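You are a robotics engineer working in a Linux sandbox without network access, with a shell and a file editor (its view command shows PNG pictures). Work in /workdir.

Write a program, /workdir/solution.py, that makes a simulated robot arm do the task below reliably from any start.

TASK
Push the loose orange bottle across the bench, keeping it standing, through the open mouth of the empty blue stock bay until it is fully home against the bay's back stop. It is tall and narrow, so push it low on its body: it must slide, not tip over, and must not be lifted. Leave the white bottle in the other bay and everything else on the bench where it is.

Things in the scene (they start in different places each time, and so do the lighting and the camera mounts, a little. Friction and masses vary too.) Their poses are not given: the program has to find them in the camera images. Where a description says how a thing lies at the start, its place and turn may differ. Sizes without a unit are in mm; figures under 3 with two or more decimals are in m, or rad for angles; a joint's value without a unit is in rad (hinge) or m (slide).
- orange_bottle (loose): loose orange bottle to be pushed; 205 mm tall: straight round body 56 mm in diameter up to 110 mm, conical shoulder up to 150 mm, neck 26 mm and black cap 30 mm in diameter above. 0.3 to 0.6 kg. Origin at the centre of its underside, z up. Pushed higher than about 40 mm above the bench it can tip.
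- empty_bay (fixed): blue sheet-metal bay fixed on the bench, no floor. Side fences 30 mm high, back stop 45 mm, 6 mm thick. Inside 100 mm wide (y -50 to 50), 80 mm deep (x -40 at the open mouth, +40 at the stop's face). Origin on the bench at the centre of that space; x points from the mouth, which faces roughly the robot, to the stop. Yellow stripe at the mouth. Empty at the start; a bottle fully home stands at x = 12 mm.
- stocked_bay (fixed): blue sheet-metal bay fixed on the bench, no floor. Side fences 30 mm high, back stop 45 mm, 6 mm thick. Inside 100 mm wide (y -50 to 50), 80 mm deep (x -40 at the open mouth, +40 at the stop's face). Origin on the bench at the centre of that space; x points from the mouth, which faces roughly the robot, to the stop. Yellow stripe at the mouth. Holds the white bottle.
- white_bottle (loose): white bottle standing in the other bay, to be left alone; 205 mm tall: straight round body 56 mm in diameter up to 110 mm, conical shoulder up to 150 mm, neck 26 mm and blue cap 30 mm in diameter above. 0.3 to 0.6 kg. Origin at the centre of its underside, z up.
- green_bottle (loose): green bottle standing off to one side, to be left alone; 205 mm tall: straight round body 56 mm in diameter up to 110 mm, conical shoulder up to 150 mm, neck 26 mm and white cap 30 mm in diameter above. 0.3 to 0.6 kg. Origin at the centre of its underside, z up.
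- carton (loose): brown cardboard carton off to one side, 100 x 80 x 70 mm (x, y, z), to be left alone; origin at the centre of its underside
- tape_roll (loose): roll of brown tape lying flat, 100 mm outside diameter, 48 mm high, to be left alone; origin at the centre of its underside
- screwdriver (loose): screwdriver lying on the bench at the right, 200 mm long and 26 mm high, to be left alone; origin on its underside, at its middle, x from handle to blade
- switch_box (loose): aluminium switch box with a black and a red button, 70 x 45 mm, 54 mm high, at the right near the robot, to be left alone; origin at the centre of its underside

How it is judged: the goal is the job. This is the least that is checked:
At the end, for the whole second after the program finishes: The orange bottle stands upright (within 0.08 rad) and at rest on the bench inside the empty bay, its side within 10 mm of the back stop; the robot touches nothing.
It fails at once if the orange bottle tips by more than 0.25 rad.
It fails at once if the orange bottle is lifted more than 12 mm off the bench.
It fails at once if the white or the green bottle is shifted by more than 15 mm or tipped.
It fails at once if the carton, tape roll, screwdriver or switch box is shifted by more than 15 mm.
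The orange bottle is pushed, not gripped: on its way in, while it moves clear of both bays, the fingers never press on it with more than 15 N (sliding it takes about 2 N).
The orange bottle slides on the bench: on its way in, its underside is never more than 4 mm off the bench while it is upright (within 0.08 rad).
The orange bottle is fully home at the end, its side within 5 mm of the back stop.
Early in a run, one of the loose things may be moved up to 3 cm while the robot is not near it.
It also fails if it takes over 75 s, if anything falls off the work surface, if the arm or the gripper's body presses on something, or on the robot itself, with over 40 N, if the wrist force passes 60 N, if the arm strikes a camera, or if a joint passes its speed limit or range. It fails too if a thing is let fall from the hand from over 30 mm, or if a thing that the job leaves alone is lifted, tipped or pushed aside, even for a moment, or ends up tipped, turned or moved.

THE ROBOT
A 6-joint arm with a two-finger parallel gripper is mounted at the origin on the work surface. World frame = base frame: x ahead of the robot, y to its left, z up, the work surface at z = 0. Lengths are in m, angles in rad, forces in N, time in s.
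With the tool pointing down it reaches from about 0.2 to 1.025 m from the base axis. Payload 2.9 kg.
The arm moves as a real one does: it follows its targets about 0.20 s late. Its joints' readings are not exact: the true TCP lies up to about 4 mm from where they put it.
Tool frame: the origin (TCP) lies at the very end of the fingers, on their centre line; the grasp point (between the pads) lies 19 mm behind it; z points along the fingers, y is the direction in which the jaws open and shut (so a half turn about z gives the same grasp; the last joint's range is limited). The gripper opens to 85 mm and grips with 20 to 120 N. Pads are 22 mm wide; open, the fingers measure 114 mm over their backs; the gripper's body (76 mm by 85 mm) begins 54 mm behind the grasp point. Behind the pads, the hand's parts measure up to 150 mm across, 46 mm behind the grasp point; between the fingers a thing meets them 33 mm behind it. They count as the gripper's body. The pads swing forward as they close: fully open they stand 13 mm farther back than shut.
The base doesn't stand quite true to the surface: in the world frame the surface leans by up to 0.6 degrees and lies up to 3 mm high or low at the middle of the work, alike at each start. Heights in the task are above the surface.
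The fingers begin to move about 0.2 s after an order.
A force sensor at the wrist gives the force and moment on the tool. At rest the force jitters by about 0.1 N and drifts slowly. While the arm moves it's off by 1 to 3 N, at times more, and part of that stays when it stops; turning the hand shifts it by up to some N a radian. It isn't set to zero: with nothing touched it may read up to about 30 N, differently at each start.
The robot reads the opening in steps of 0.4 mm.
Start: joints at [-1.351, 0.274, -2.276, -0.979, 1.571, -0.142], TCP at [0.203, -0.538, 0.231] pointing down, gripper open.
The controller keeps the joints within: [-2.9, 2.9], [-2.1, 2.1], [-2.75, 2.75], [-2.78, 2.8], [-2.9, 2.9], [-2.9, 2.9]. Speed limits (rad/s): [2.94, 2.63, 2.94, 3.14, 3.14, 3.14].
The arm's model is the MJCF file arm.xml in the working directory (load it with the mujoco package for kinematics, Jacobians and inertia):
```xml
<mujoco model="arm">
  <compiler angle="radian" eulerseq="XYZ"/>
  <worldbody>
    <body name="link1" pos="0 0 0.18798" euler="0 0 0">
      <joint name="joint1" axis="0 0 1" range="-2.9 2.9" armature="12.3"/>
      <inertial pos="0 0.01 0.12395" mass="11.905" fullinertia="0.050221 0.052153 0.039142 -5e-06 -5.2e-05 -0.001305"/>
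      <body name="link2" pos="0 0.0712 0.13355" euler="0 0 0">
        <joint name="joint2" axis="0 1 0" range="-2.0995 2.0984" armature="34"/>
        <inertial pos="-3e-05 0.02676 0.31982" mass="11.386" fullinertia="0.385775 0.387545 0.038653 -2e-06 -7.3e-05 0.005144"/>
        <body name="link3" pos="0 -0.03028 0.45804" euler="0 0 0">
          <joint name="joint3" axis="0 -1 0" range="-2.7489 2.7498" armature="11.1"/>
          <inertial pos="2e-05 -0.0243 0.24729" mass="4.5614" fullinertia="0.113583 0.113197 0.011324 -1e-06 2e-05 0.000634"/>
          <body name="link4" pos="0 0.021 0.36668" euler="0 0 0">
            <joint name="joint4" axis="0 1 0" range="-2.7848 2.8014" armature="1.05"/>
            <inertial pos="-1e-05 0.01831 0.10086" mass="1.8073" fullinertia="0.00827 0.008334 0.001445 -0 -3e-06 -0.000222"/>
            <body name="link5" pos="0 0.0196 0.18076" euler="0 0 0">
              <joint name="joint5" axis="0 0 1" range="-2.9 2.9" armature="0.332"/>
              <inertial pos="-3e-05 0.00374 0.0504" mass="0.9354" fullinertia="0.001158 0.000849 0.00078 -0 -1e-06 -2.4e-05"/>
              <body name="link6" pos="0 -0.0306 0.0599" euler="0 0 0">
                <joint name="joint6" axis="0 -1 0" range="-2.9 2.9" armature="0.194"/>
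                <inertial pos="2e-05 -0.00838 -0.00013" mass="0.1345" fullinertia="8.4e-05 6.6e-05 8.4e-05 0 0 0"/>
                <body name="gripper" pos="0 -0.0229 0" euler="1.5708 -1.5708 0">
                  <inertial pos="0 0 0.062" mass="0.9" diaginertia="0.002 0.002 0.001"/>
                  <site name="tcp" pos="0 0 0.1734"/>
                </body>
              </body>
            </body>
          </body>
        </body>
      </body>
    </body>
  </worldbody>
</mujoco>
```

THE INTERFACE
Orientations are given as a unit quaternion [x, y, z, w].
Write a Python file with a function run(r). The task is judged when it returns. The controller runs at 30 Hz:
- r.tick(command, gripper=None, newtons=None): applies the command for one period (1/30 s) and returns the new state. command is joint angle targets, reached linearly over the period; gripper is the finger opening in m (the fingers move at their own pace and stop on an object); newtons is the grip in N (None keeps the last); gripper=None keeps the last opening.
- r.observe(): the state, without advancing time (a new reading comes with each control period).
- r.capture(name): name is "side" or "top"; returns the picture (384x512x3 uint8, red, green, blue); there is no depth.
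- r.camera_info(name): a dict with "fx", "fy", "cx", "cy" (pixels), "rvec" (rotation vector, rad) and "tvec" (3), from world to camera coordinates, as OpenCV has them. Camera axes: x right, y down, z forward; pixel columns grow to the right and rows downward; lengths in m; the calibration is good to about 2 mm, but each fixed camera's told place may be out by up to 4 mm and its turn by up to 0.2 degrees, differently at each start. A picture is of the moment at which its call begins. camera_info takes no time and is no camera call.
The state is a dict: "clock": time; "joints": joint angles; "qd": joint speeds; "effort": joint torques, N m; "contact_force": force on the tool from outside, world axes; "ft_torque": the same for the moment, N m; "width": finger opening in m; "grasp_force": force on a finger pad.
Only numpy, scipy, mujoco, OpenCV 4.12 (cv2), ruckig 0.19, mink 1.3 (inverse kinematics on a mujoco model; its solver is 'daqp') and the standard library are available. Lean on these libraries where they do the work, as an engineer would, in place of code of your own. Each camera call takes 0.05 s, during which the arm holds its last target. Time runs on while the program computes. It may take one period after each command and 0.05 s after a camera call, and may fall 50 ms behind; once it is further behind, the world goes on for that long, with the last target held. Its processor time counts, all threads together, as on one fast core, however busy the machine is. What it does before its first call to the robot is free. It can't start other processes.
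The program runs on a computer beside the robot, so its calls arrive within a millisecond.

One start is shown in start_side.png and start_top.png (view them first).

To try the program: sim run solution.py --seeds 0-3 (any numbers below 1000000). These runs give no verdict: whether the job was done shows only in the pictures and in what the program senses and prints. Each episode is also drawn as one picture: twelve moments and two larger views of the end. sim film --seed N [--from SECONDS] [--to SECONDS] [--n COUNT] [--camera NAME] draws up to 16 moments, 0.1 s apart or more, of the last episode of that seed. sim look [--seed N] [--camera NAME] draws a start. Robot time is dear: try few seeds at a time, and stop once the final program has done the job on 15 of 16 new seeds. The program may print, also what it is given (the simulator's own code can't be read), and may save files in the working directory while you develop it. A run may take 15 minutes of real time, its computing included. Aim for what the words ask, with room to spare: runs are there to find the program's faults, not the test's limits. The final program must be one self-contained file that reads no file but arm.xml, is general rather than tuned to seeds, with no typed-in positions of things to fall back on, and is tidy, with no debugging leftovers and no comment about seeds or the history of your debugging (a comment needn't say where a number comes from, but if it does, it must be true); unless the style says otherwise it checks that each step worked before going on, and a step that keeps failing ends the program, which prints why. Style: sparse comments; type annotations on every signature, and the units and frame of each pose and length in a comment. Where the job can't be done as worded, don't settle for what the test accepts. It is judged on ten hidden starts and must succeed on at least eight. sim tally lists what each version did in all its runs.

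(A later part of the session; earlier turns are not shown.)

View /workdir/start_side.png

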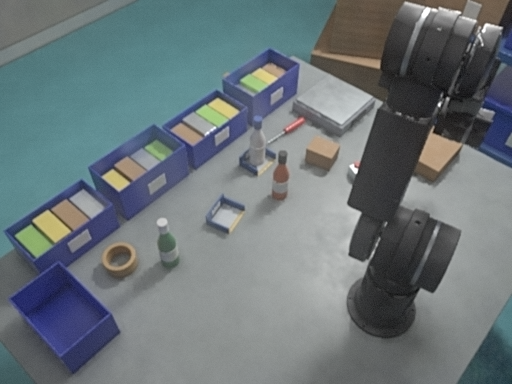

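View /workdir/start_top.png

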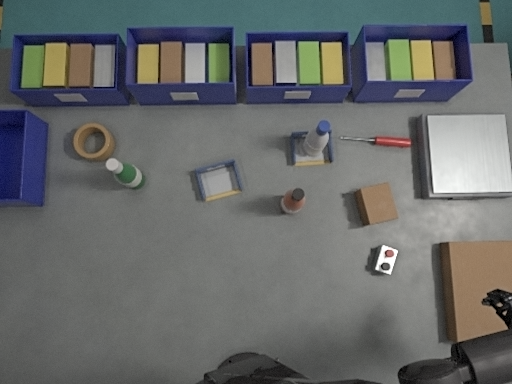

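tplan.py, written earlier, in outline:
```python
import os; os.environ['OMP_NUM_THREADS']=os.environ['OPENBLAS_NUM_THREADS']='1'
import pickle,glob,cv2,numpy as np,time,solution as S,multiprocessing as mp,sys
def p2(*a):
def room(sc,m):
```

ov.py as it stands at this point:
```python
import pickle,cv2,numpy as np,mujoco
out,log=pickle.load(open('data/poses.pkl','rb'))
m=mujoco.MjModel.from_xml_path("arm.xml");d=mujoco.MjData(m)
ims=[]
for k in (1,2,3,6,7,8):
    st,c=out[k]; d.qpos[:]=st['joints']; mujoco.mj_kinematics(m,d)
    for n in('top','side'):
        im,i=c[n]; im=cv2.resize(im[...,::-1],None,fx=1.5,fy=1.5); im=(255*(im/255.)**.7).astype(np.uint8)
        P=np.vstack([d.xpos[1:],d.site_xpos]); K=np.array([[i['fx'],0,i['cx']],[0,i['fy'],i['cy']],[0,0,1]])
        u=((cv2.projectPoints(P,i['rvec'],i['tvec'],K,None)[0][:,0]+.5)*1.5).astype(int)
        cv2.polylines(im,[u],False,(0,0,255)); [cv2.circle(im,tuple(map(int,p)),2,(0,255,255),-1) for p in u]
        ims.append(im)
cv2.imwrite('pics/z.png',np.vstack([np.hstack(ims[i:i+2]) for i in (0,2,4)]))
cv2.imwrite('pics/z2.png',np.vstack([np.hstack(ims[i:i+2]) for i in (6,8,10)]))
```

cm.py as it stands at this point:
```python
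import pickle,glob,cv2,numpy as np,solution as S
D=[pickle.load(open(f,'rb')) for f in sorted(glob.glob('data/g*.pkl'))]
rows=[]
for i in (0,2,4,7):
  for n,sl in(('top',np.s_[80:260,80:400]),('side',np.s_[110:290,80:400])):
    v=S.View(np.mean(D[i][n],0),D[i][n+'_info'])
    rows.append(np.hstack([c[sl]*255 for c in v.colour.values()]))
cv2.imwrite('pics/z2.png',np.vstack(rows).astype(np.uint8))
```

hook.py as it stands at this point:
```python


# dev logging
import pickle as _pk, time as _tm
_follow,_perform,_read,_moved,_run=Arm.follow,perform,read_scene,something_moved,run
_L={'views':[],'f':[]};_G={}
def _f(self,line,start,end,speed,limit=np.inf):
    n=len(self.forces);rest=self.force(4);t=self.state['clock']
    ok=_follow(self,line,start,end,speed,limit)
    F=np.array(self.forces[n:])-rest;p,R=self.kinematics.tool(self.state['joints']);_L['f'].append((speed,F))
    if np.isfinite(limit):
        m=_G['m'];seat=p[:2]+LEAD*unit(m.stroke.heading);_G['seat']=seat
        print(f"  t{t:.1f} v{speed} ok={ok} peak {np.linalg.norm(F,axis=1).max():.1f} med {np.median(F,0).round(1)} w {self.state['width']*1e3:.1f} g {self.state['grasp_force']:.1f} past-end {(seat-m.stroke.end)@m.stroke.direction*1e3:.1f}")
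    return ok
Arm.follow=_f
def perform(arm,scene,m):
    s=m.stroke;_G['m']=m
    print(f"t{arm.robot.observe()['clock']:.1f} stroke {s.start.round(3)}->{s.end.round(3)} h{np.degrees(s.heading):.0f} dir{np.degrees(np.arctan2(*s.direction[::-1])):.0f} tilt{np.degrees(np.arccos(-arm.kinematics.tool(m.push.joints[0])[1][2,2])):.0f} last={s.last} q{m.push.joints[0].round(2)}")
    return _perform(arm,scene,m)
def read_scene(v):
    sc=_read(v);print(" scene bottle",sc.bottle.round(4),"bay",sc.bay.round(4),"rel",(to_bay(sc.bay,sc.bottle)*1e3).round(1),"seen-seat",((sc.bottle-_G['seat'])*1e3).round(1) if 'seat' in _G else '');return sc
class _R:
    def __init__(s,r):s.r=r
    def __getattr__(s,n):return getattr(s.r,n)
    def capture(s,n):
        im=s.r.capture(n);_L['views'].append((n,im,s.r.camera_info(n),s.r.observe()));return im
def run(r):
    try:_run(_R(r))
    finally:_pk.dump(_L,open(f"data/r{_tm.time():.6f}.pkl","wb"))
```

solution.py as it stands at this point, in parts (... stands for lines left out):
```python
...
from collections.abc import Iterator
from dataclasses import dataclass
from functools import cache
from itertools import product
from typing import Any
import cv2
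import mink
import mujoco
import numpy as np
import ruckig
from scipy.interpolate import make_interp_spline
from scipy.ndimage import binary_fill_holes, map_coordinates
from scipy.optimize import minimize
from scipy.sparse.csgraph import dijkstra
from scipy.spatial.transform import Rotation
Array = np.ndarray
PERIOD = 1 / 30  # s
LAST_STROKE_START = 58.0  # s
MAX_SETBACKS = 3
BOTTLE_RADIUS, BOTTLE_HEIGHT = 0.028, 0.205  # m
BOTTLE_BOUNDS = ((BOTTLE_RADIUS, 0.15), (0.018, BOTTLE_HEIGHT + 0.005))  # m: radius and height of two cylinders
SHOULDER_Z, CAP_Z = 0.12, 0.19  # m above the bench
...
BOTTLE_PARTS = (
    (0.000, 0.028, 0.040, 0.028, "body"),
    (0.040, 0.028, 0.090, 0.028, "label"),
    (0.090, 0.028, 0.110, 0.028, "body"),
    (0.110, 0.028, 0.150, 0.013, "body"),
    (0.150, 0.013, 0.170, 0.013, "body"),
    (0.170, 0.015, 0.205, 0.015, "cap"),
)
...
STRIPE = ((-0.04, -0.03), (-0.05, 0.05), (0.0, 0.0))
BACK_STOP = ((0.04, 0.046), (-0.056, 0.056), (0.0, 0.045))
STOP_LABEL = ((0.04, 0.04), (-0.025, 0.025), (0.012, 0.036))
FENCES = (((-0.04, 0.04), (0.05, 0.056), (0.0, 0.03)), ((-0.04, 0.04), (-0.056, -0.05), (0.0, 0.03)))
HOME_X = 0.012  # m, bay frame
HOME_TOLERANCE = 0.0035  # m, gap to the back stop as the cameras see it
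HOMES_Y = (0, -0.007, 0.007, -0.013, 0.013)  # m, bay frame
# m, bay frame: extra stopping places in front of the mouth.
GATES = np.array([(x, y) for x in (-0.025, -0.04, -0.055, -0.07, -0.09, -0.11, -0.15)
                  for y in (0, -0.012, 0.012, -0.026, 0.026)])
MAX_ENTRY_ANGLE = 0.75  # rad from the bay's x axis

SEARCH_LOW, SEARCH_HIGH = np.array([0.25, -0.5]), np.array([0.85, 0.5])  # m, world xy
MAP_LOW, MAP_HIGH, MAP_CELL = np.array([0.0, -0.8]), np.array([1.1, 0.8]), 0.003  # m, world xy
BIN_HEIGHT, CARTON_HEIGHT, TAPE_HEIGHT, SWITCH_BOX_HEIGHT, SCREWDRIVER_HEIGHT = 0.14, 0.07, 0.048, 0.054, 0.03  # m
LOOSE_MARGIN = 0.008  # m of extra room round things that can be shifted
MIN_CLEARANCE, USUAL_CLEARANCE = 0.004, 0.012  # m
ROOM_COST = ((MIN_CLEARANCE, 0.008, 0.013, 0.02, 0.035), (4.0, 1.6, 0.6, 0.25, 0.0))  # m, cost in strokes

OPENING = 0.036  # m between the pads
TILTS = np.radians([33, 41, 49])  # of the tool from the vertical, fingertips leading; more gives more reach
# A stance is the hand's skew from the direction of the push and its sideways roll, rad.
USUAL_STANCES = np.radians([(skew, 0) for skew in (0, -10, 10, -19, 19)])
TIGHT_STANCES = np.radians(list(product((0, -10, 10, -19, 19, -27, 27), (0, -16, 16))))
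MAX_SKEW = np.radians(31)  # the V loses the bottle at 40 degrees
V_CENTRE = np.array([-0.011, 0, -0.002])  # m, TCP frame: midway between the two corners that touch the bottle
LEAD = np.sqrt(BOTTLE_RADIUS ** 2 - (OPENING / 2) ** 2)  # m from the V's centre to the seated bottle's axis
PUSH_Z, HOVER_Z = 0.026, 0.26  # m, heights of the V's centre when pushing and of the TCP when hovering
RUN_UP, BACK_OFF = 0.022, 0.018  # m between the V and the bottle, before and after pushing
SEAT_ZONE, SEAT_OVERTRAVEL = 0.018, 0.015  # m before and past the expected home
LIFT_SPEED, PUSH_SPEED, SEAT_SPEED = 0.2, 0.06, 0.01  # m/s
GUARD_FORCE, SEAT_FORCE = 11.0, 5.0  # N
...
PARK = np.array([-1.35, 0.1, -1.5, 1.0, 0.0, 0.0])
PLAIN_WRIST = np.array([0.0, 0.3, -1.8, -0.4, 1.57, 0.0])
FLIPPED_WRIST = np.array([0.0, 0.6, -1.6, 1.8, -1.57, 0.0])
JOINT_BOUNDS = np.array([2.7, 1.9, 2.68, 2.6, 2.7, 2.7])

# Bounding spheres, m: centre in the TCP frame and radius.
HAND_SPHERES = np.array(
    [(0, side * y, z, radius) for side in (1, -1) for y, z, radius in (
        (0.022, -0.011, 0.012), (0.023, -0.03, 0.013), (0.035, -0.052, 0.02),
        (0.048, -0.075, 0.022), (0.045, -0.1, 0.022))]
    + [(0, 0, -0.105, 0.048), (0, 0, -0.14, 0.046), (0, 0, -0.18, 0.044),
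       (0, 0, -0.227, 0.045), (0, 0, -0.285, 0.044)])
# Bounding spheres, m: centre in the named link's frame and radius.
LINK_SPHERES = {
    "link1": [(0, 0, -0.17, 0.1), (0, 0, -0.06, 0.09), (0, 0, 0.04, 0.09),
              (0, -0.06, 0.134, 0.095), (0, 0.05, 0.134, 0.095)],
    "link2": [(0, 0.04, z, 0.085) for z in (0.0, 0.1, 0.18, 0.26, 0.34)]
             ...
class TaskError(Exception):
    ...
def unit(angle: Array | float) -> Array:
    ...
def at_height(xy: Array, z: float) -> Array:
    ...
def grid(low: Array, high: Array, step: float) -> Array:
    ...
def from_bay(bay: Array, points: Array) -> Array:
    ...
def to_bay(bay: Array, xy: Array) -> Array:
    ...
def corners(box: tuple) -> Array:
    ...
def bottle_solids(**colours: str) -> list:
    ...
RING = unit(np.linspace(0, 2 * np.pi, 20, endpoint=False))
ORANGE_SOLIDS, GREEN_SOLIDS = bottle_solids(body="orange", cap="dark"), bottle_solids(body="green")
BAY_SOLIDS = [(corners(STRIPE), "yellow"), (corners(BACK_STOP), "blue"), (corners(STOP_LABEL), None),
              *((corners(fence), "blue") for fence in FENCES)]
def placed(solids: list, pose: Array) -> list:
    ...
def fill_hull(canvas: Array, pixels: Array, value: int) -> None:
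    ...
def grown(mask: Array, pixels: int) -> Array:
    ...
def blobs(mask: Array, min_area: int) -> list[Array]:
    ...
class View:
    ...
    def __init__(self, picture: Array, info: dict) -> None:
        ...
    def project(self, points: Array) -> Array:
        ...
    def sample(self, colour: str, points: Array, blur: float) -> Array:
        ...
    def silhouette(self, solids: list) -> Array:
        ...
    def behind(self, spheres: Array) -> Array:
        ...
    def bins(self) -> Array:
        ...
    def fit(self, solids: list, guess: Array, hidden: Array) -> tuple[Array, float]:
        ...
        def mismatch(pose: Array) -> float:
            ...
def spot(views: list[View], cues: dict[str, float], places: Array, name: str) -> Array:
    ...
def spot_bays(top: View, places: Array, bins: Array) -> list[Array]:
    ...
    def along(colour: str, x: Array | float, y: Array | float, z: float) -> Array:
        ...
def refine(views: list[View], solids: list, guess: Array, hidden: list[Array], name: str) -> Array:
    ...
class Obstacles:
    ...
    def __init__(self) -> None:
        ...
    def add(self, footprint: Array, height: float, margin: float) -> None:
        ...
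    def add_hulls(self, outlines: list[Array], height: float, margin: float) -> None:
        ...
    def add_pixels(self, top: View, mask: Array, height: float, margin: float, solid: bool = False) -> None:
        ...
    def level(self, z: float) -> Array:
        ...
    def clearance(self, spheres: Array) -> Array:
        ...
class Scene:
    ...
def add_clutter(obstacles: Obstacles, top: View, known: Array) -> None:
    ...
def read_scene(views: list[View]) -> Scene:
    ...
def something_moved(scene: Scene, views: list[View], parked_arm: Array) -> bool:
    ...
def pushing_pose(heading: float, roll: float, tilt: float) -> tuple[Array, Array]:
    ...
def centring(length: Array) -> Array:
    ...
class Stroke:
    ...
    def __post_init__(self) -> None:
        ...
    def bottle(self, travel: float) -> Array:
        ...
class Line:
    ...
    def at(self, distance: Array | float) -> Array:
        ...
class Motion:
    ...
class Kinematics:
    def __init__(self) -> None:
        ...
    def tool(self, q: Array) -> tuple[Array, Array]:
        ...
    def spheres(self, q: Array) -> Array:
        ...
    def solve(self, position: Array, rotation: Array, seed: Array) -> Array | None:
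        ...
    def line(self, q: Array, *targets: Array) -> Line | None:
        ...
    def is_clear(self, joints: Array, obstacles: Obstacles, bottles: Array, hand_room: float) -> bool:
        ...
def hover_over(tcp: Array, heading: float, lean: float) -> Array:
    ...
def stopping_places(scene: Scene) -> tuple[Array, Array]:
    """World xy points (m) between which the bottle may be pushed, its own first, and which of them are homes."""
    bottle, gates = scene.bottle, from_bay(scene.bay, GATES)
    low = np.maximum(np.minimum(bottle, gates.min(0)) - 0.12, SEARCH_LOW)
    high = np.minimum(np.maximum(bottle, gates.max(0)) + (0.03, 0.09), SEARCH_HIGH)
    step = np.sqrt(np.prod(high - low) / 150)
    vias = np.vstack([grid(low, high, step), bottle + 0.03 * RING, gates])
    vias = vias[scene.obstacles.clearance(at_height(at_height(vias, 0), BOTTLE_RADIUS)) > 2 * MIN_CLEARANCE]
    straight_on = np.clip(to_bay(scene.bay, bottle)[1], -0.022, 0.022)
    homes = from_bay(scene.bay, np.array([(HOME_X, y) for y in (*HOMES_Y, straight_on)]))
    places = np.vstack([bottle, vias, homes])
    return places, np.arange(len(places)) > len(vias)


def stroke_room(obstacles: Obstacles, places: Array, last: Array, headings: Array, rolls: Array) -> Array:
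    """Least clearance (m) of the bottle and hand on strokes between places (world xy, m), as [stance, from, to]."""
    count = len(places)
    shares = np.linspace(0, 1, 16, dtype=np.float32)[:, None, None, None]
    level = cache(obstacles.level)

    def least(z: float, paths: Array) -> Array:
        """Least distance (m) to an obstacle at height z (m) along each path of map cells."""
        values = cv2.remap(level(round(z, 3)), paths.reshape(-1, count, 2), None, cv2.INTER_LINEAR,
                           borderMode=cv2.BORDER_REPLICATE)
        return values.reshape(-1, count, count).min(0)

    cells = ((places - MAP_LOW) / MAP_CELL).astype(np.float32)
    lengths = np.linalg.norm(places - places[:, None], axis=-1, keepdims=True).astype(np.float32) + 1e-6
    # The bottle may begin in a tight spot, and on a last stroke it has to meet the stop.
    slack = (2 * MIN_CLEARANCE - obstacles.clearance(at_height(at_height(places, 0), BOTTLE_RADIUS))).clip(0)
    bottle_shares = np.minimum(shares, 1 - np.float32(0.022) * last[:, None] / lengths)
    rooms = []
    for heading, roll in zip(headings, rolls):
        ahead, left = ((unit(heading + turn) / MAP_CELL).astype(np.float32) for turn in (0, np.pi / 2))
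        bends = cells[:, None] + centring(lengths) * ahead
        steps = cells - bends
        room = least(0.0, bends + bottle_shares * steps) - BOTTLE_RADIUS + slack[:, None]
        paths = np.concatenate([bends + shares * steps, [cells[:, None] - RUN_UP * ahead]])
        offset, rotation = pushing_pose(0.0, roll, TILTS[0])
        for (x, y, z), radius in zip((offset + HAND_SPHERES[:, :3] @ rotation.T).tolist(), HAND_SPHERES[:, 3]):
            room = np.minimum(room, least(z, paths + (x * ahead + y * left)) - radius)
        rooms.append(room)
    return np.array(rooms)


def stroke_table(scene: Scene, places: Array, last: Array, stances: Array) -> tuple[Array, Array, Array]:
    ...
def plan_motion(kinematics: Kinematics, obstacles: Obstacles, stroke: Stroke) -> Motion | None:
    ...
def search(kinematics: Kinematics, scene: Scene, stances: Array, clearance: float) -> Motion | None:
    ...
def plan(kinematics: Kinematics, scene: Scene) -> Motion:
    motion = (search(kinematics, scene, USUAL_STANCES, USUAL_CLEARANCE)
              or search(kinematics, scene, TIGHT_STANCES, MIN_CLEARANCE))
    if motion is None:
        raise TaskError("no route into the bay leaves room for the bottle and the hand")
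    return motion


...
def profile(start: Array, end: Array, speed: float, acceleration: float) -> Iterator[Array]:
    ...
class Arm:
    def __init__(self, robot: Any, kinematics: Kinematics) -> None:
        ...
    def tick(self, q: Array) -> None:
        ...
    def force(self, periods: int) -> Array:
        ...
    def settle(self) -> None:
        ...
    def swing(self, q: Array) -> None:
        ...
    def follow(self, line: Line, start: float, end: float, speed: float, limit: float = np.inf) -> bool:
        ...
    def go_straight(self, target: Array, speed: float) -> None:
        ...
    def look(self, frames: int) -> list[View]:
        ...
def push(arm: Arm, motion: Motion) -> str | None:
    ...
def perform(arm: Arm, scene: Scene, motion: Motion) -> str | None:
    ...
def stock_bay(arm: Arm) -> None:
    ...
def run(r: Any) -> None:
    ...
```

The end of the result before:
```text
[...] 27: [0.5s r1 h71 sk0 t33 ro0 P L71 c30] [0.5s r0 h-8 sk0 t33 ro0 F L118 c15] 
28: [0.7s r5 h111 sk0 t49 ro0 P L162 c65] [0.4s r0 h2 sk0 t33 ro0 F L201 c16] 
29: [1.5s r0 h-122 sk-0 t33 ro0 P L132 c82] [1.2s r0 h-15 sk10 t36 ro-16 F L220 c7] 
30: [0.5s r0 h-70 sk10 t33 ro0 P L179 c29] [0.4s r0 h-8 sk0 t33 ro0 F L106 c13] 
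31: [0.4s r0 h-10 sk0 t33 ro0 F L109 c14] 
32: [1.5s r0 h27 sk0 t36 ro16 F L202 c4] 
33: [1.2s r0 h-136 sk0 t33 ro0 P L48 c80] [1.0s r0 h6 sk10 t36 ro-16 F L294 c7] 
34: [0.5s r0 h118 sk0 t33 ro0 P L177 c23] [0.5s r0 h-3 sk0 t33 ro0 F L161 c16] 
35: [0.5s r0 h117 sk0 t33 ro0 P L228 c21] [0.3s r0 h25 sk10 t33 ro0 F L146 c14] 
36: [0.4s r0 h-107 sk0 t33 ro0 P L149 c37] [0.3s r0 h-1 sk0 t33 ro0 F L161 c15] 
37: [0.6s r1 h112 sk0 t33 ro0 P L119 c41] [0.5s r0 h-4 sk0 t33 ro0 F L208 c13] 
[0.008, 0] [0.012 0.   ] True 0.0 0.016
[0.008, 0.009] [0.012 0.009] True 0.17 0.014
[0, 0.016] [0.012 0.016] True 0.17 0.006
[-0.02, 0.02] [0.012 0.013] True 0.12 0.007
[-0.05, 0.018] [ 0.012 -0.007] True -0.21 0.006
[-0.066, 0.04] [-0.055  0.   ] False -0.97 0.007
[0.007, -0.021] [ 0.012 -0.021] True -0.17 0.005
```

```bash
cd /workdir; python - <<'E'
s=open('solution.py').read()
a='''(0.022, -0.011, 0.012), (0.023, -0.03, 0.013), (0.035, -0.052, 0.02),
        (0.048, -0.075, 0.022), (0.045, -0.1, 0.022))]'''
assert a in s
s=s.replace(a,'''(0.022, -0.011, 0.012), (0.023, -0.03, 0.013), (0.022, -0.052, 0.02),
        (0.041, -0.052, 0.014), (0.05, -0.074, 0.015), (0.055, -0.096, 0.018))]''')
open('solution.py','w').write(s)
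E
cat > ov2.py <<'E'
import pickle,cv2,numpy as np,solution as S
out,log=pickle.load(open('data/poses.pkl','rb'));K=S.Kinematics();ims=[]
for k,n in((1,'top'),(3,'top'),(2,'side'),(6,'side')):
    st,c=out[k];v=S.View(*c[n]);sp=K.spheres(st['joints']);u=v.project(sp[:,:3]);dp=sp[:,:3]@v.matrix[2,:3]+v.matrix[2,3]
    o=(u[-2]-[70,60]).astype(int).clip(0); im=cv2.resize(c[n][0][o[1]:o[1]+150,o[0]:o[0]+150,::-1],None,fx=5,fy=5,interpolation=cv2.INTER_CUBIC);im=(255*(im/255.)**.6).astype(np.uint8)
    for p,r in zip(u,sp[:,3]*v.focal/dp): cv2.circle(im,((p-o+.5)*5).astype(int).tolist(),int(r*5),(0,0,255))
    ims.append(im)
cv2.imwrite('pics/z2.png',np.vstack([np.hstack(ims[:2]),np.hstack(ims[2:])]))
E
python ov2.py; python tplan.py 3 13 29 32 33 24 5 6
```

View /workdir/pics/z2.png

```text
3: FAIL rej0 1.1s
13: FAIL rej0 1.0s
29: [1.2s r0 h-122 sk-0 t33 ro0 P L132 c83] [0.9s r0 h-15 sk10 t36 ro-16 F L220 c9] 
32: [1.2s r0 h169 sk0 t33 ro0 P L21 c43] [1.2s r0 h21 sk0 t36 ro16 F L217 c6] 
33: [0.9s r0 h-22 sk0 t33 ro0 F L139 c38] [0.7s r0 h-1 sk0 t36 ro-16 F L129 c11] 
24: [0.7s r19 h187 sk11 t33 ro0 P L130 c26] [0.6s r11 h96 sk10 t41 ro0 P L233 c14] [0.4s r0 h-7 sk0 t33 ro0 F L109 c13] 
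5: [0.4s r6 h-81 sk0 t33 ro0 P L328 c23] [0.2s r0 h-13 sk-10 t33 ro0 F L161 c13] 
6: [0.2s r0 h129 sk0 t33 ro0 P L207 c13] [0.2s r0 h10 sk0 t33 ro0 F L175 c13]
```

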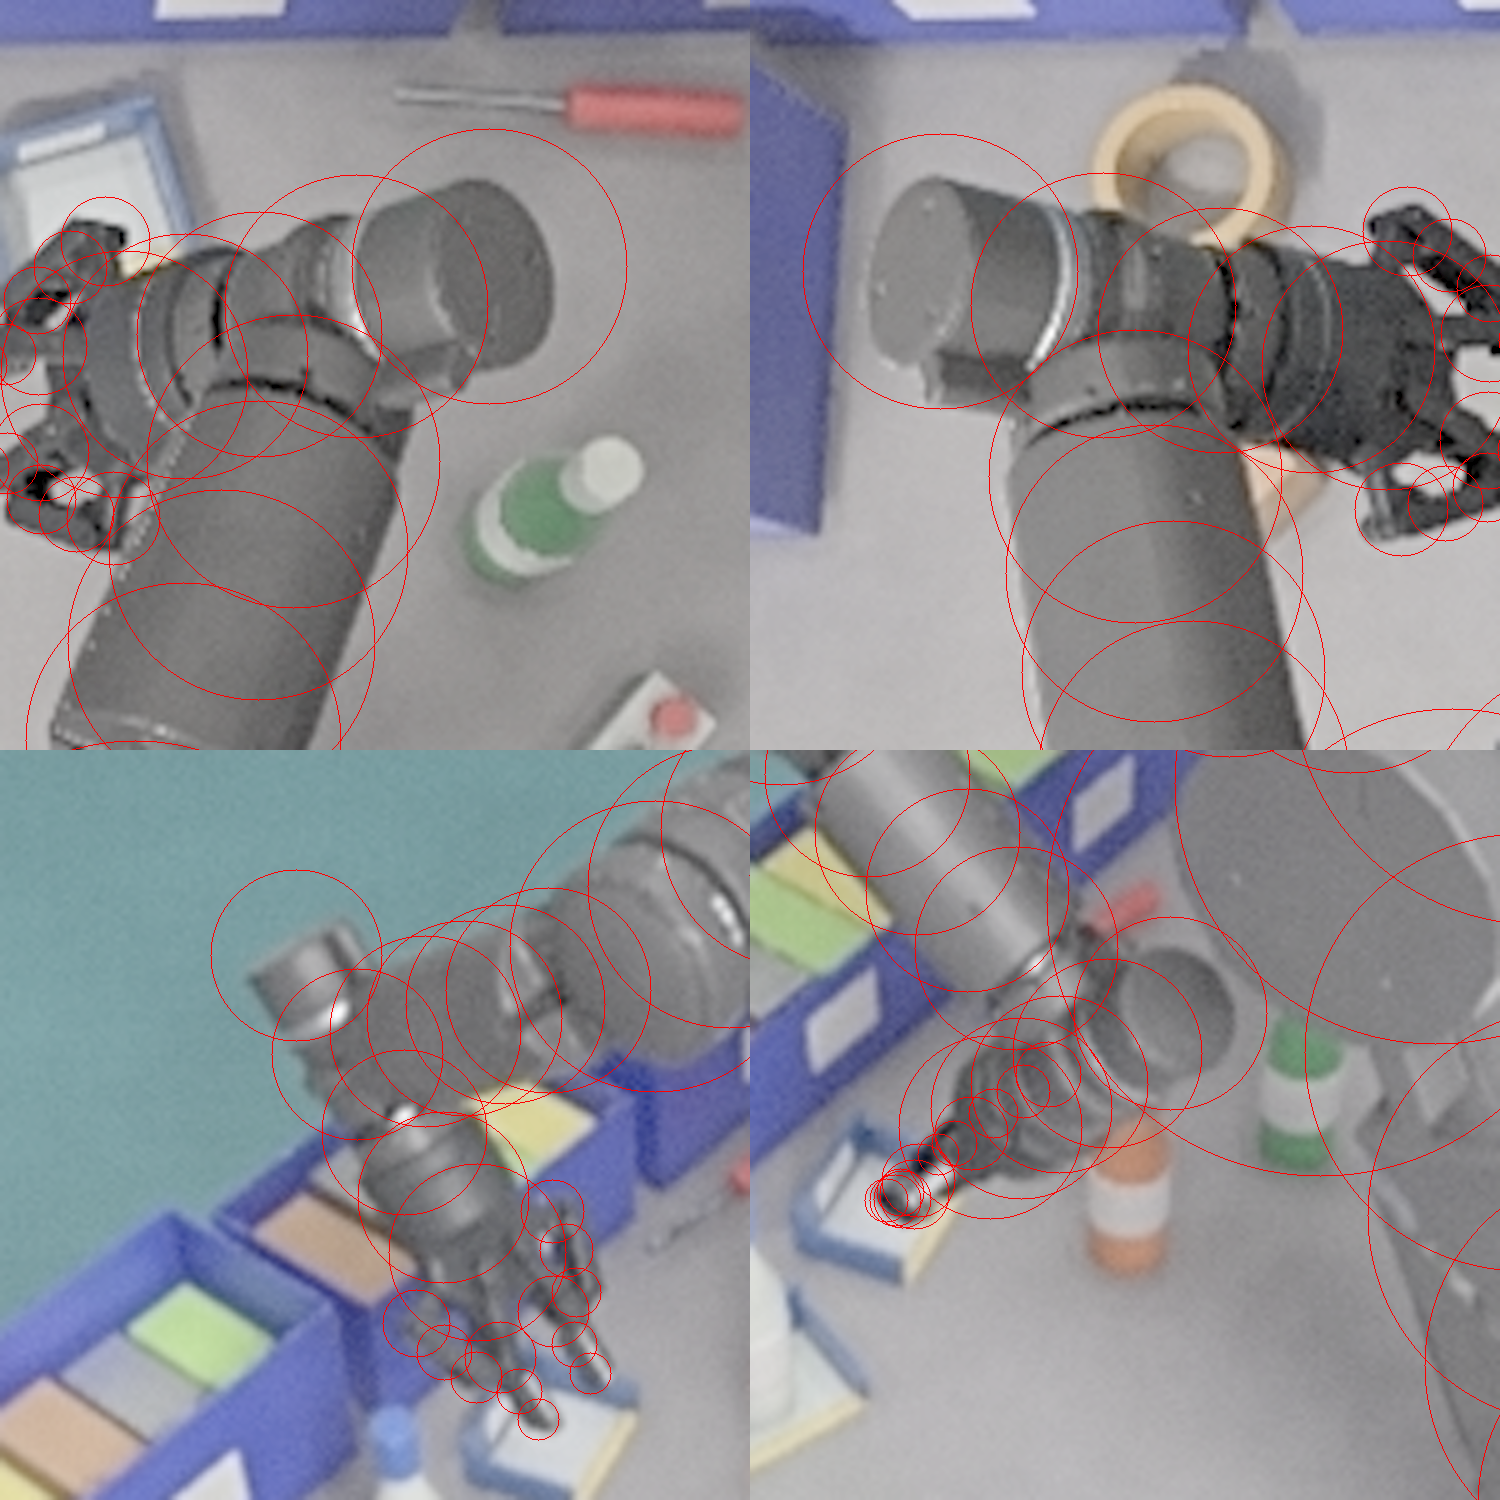

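```bash
cd /workdir; cat > t3.py <<'E'
from tplan import *
from itertools import product
from scipy.sparse.csgraph import dijkstra
def best(sc,st):
    P,h=S.stopping_places(sc);c,hd,r=S.stroke_table(sc,P,h,st)
    for cl in np.arange(.014,-.02,-.001):
        cc=np.where(r>=cl,c,np.inf);t,pr=dijkstra(cc.min(0),indices=0,return_predecessors=True);t[~h]=np.inf;e=t.argmin()
        if np.isfinite(t[e]):
            o=[]
            while e: s=pr[e];k=cc[:,s,e].argmin();o.append(((S.to_bay(sc.bay,P[e])*1e3).round().tolist(),np.degrees(st[k]).round().tolist(),round(r[k,s,e]*1e3)));e=s
            return round(cl*1e3),o[::-1]
G=S.GATES
for i in(3,13,29,32):
    d=pickle.load(open(F[i],'rb'));sc=S.read_scene([S.View(np.mean(d[n][:2],0),d[n+'_info']) for n in('top','side')])
    S.GATES=G;S.RUN_UP=.022;print(i,best(sc,S.TIGHT_STANCES))
    big=np.radians(list(product((0,-10,10,-19,19,-27,27),(0,-16,16,-28,28))))
    print(' roll',best(sc,big))
    S.GATES=np.array([(x,y) for x in(-.015,-.025,-.035,-.045,-.06,-.075,-.09,-.11,-.15) for y in(0,-.006,.006,-.012,.012,-.02,.02,-.032,.032,.05,-.05)]);print(' gates',best(sc,S.TIGHT_STANCES));print(' both',best(sc,big))
E
python t3.py
```

```text
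3 (3, [([-72.0, -318.0], [10.0, 0.0], 33), ([-260.0, -79.0], [10.0, 0.0], 37), ([12.0, 13.0], [10.0, 16.0], 3)])
 roll (3, [([-111.0, -41.0], [-10.0, -16.0], 19), ([12.0, 7.0], [-10.0, 28.0], 3)])
 gates (4, [([-104.0, -52.0], [-10.0, -16.0], 19), ([-15.0, 6.0], [-10.0, 16.0], 4), ([12.0, 13.0], [10.0, 16.0], 4)])
 both (4, [([-110.0, -50.0], [-10.0, -16.0], 17), ([-25.0, 6.0], [-10.0, 28.0], 8), ([12.0, 13.0], [19.0, 16.0], 4)])
13 (-1, [([-176.0, -120.0], [0.0, 0.0], 26), ([-25.0, 0.0], [0.0, 16.0], -1), ([12.0, 13.0], [19.0, 16.0], 0)])
 roll (0, [([-219.0, -95.0], [-10.0, 0.0], 21), ([12.0, 13.0], [0.0, 28.0], 0)])
 gates (-1, [([-210.0, -142.0], [-10.0, 0.0], 27), ([-25.0, 0.0], [0.0, 16.0], -1), ([12.0, 13.0], [19.0, 16.0], 0)])
 both (1, [([-185.0, -97.0], [0.0, 0.0], 27), ([12.0, 13.0], [-10.0, 28.0], 1)])
29 (9, [([-188.0, 75.0], [0.0, 0.0], 76), ([12.0, -13.0], [10.0, -16.0], 9)])
 roll (9, [([-188.0, 75.0], [0.0, 0.0], 76), ([12.0, -13.0], [10.0, -16.0], 9)])
 gates (9, [([-150.0, 50.0], [0.0, 0.0], 45), ([-45.0, 12.0], [-10.0, 0.0], 11), ([12.0, -13.0], [10.0, -16.0], 9)])
 both (9, [([-150.0, 50.0], [0.0, 0.0], 45), ([-45.0, 12.0], [-10.0, 0.0], 11), ([12.0, -13.0], [10.0, -16.0], 9)])
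32 (8, [([-193.0, -33.0], [0.0, 0.0], 46), ([12.0, 13.0], [10.0, 16.0], 8)])
 roll (8, [([-193.0, -33.0], [0.0, 0.0], 46), ([12.0, 13.0], [10.0, 16.0], 8)])
 gates (8, [([-160.0, -27.0], [0.0, 0.0], 37), ([12.0, 13.0], [10.0, 16.0], 8)])
 both (8, [([-160.0, -27.0], [0.0, 0.0], 37), ([12.0, 13.0], [10.0, 16.0], 8)])
```

```bash
cd /workdir; python - <<'E'
s=open('solution.py').read()
def rep(a,b):
    global s
    assert s.count(a)==1,(a,s.count(a)); s=s.replace(a,b)
rep('MIN_CLEARANCE, USUAL_CLEARANCE = 0.004, 0.012  # m','USUAL_CLEARANCE, RESTING_CLEARANCE = 0.012, 0.008  # m beyond any margin, when moving and where the bottle stops')
s=s.replace('2 * MIN_CLEARANCE','RESTING_CLEARANCE')
rep('((MIN_CLEARANCE, 0.008, 0.013, 0.02, 0.035), (4.0, 1.6, 0.6, 0.25, 0.0))  # m, cost in strokes','((0.0, 0.004, 0.008, 0.013, 0.02, 0.035), (7.0, 3.8, 1.8, 0.6, 0.25, 0.0))  # clearance (m), cost in strokes')
rep('TIGHT_STANCES, MIN_CLEARANCE','TIGHT_STANCES, 0.0')
rep('(-0.025, -0.04, -0.055, -0.07, -0.09, -0.11, -0.15)','(-0.02, -0.035, -0.05, -0.07, -0.09, -0.11, -0.15)')
rep('(0, -0.012, 0.012, -0.026, 0.026)','(0, -0.008, 0.008, -0.02, 0.02, -0.045, 0.045)')
open('solution.py','w').write(s)
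h=open('hook.py').read()
h=h.replace("class _R:","""def something_moved(*a):
    v=_moved(*a)
    if v:print('  MOVED at t',round(_G['r'].observe()['clock'],1),'z',Kinematics().tool(_G['r'].observe()['joints'])[0][2].round(2))
    return v
class _R:""").replace("    try:_run","    _G['r']=r\n    try:_run").replace("last={s.last}","roll{np.degrees(s.roll):.0f} room{s.room*1e3:.0f} last={s.last}")
open('hook.py','w').write(h)
E
python tplan.py 3 13 29 32 33 24; cat solution.py hook.py > dev.py; sim run dev.py --seeds 2,31,34,35 | grep -v drawn
```

```text
3: [1.8s r0 h94 sk-20 t36 ro-16 P L220 c18] [1.4s r0 h4 sk-10 t36 ro16 F L162 c3] 
13: FAIL rej0 2.3s
29: [2.0s r0 h-128 sk0 t33 ro0 P L157 c91] [1.3s r0 h-20 sk0 t36 ro-16 F L240 c7] 
32: [3.0s r0 h42 sk0 t33 ro0 F L31 c30] [1.4s r0 h23 sk0 t36 ro16 F L172 c7] 
33: [1.6s r0 h-24 sk0 t33 ro0 F L143 c35] [1.0s r0 h2 sk0 t36 ro-16 F L127 c7] 
24: [3.9s r83 h157 sk19 t36 ro16 P L348 c17] [0.6s r0 h-3 sk0 t33 ro0 F L249 c16] 
seed 2: ran (62.22 s, 6.78 s of it while the program computed)
  peaks (forces smoothed over 0.04 s; joint_speed as a share of its limit): {'wrist_N': 15.85, 'joint_speed': 0.61}
  printed:
     scene bottle [ 0.607  -0.0263] bay [ 0.6697  0.2065 -0.2505] rel [  -3. -241.] seen-seat 
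    t3.8 stroke [ 0.607 -0.026]->[0.522 0.176] h94 dir113 tilt36 roll-16 room19 last=False q[-0.48  0.92 -2.24 -1.48  2.2  -2.23]
      MOVED at t 6.2 z 0.26
     scene bottle [ 0.622  -0.0165] bay [ 0.6694  0.2067 -0.2391] rel [   6.8 -228.1] seen-seat 
    Planning again: something moved on the bench.
    t10.2 stroke [ 0.622 -0.016]->[ 0.521 -0.105] h-129 dir-140 tilt33 roll0 room31 last=False q[ 0.05  0.84 -1.8  -0.66  1.15 -0.75]
      t12.2 v0.2 ok=True peak 1.7 med [ 0.1 -0.1  0.3] w 36.1 g 0.0 past-end -163.7
      MOVED at t 14.4 z 0.02
     scene bottle [ 0.622  -0.0165] bay [ 0.6697  0.2064 -0.2493] rel [   8.7 -227.8] seen-seat [-18.5 -23.4]
    Planning again: something moved on the bench.
    t19.9 stroke [ 0.622 -0.016]->[0.553 0.183] h90 dir110 tilt36 roll-16 room16 last=False q[-0.46  0.96 -2.23 -1.58  2.2  -2.13]
      t22.2 v0.2 ok=True peak 1.3 med [-0.  -0.2 -0.1] w 36.1 g 0.0 past-end -239.8
      t24.3 v0.06 ok=True peak 3.2 med [ 0.3 -0.9 -0.8] w 36.1 g 0.6 past-end -8.7
     scene bottle [0.5586 0.1825] bay [ 0.6694  0.2061 -0.252 ] rel [-101.4  -50.5] seen-seat [3.4 8. ]
    t35.4 stroke [0.559 0.183]->[0.583 0.2  ] h36 dir36 tilt33 roll0 room19 last=False q[-0.    0.96 -1.41  1.86 -1.9  -0.55]
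      t37.6 v0.2 ok=True peak 1.5 med [-0.   0.  -0.2] w 36.1 g 0.0 past-end -59.8
      t39.7 v0.06 ok=True peak 2.1 med [-0.6 -0.4 -0. ] w 36.1 g 0.5 past-end -8.7
     scene bottle [0.5875 0.2006] bay [ 0.6708  0.2058 -0.2504] rel [-79.4 -25.7] seen-seat [11.8  5.5]
    t47.4 stroke [0.588 0.201]->[0.686 0.215] h9 dir9 tilt36 roll16 room3 last=True q[ 0.1   0.94 -1.4   1.79 -1.83  0.11]
      t49.6 v0.2 ok=True peak 1.4 med [-0.2  0.1  0.1] w 36.1 g 0.0 past-end -129.8
      t51.7 v0.06 ok=True peak 2.7 med [-1.1 -0.   0.1] w 36.1 g 0.7 past-end -26.5
      t54.1 v0.01 ok=False peak 7.7 med [-0.5  0.1  0.3] w 36.1 g 3.7 past-end -13.8
     scene bottle [0.6849 0.2145] bay [ 0.6698  0.2079 -0.2446] rel [13.1 10.1] seen-seat [13.2 -0.9]
    The bottle is home: the cameras put it -1.1 mm from the back stop.
seed 31: ran (40.83 s, 4.83 s of it while the program computed)
  peaks (forces smoothed over 0.04 s; joint_speed as a share of its limit): {'wrist_N': 13.39, 'joint_speed': 0.6}
  printed:
     scene bottle [ 0.5176 -0.0783] bay [ 0.6321 -0.2691 -0.02  ] rel [-118.3  188.4] seen-seat 
    t3.9 stroke [ 0.518 -0.078]->[ 0.419 -0.202] h-128 dir-128 tilt33 roll0 room71 last=False q[-0.04  0.76 -2.15 -0.98  1.12 -0.85]
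      MOVED at t 5.9 z 0.26
     scene bottle [ 0.5024 -0.0707] bay [ 0.6319 -0.2691 -0.0146] rel [-132.4  196.4] seen-seat 
    Planning again: something moved on the bench.
    t9.7 stroke [ 0.502 -0.071]->[ 0.42  -0.201] h-123 dir-123 tilt33 roll0 room72 last=False q[-0.01  0.77 -2.24 -1.1   1.09 -0.93]
      t11.6 v0.2 ok=True peak 1.7 med [-0.1  0.2 -0.1] w 36.1 g 0.0 past-end -183.1
      t13.8 v0.06 ok=True peak 1.9 med [0.3 0.5 0.6] w 36.1 g 0.3 past-end -8.5
     scene bottle [ 0.4217 -0.202 ] bay [ 0.6321 -0.2689 -0.0098] rel [-211.1   64.8] seen-seat [-2.4 -8.7]
    t23.7 stroke [ 0.422 -0.202]->[ 0.644 -0.282] h-20 dir-20 tilt36 roll-16 room9 last=True q[-0.62  0.71 -1.94  1.44 -1.5  -0.38]
      t25.6 v0.2 ok=True peak 1.4 med [0.1 0.1 0.1] w 36.1 g 0.0 past-end -266.2
      t27.6 v0.06 ok=True peak 2.3 med [-0.6  0.3  0.7] w 36.1 g 0.4 past-end -26.6
      t32.3 v0.01 ok=False peak 8.0 med [-0.2  0.1  0.1] w 36.1 g 3.2 past-end -7.5
     scene bottle [ 0.6452 -0.2843] bay [ 0.6319 -0.2681 -0.0222] rel [ 13.6 -15.9] seen-seat [ 9.  -2.7]
    The bottle is home: the cameras put it -1.6 mm from the back stop.
seed 34: ran (28.18 s, 3.75 s of it while the program computed)
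  peaks (forces smoothed over 0.04 s; joint_speed as a share of its limit): {'wrist_N': 14.13, 'joint_speed': 0.57}
  printed:
     scene bottle [0.4818 0.181 ] bay [0.6508 0.2591 0.0819] rel [-174.8  -64. ] seen-seat 
    t4.2 stroke [0.482 0.181]->[0.505 0.202] h42 dir42 tilt33 roll0 room51 last=False q[-0.05  0.89 -1.64  1.75 -1.97 -0.7 ]
      MOVED at t 6.5 z 0.26
     scene bottle [0.4638 0.1898] bay [0.6508 0.2592 0.0845] rel [-192.3  -53.3] seen-seat 
    Planning again: something moved on the bench.
    t10.5 stroke [0.464 0.19 ]->[0.662 0.267] h21 dir21 tilt36 roll16 room7 last=True q[-0.01  0.83 -1.76  1.64 -2.   -0.19]
      t12.7 v0.2 ok=True peak 1.6 med [ 0.2  0.1 -0.2] w 36.1 g 0.0 past-end -243.8
      t14.8 v0.06 ok=True peak 1.8 med [-0.7 -0.3 -0.4] w 36.1 g 0.5 past-end -26.5
      t19.0 v0.01 ok=False peak 6.9 med [-0.3 -0.   0.4] w 36.1 g 3.4 past-end -3.8
     scene bottle [0.6626 0.2655] bay [0.6513 0.2583 0.0785] rel [11.8  6.4] seen-seat [ 4.6 -2.1]
    The bottle is home: the cameras put it 0.2 mm from the back stop.
seed 35: ran (38.84 s, 4.41 s of it while the program computed)
  peaks (forces smoothed over 0.04 s; joint_speed as a share of its limit): {'wrist_N': 14.12, 'joint_speed': 0.57}
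  printed:
     scene bottle [ 0.4027 -0.202 ] bay [ 0.6445 -0.2503  0.2675] rel [-220.4  110.5] seen-seat 
    t3.8 stroke [ 0.403 -0.202]->[ 0.431 -0.246] h-58 dir-58 tilt33 roll0 room59 last=False q[-0.43  0.8  -1.81  1.6  -1.27  0.5 ]
      MOVED at t 5.7 z 0.26
     scene bottle [ 0.4222 -0.2071] bay [ 0.6447 -0.2498  0.2756] rel [-202.4  101.7] seen-seat 
    Planning again: something moved on the bench.
    t9.0 stroke [ 0.422 -0.207]->[ 0.488 -0.247] h-31 dir-31 tilt33 roll0 room41 last=False q[-0.68  0.74 -1.89  1.51 -1.64 -0.11]
      t11.0 v0.2 ok=True peak 1.3 med [ 0.1 -0.1  0.1] w 36.1 g 0.0 past-end -107.1
      t13.1 v0.06 ok=True peak 2.2 med [-0.9  0.6  0.2] w 36.1 g 0.6 past-end -8.8
     scene bottle [ 0.4832 -0.2464] bay [ 0.6444 -0.2504  0.268 ] rel [-154.4   46.5] seen-seat [ 2.6 -3.7]
    t21.8 stroke [ 0.483 -0.246]->[ 0.658 -0.254] h8 dir-3 tilt36 roll-16 room11 last=True q[-0.85  0.85 -1.63  1.68 -1.9  -0.97]
      t23.9 v0.2 ok=True peak 1.6 med [-0.1 -0.2  0.1] w 36.1 g 0.0 past-end -203.7
      t26.0 v0.06 ok=True peak 2.9 med [-1.   0.   0.7] w 36.1 g 0.8 past-end -26.1
      t29.6 v0.01 ok=False peak 7.3 med [-0.4  0.6  0.1] w 36.1 g 3.3 past-end -1.3
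     scene bottle [ 0.6604 -0.2539] bay [ 0.6438 -0.2495  0.2726] rel [14.8 -8.7] seen-seat [4.2 3.8]
    The bottle is home: the cameras put it -2.8 mm from the back stop.
4 run
```

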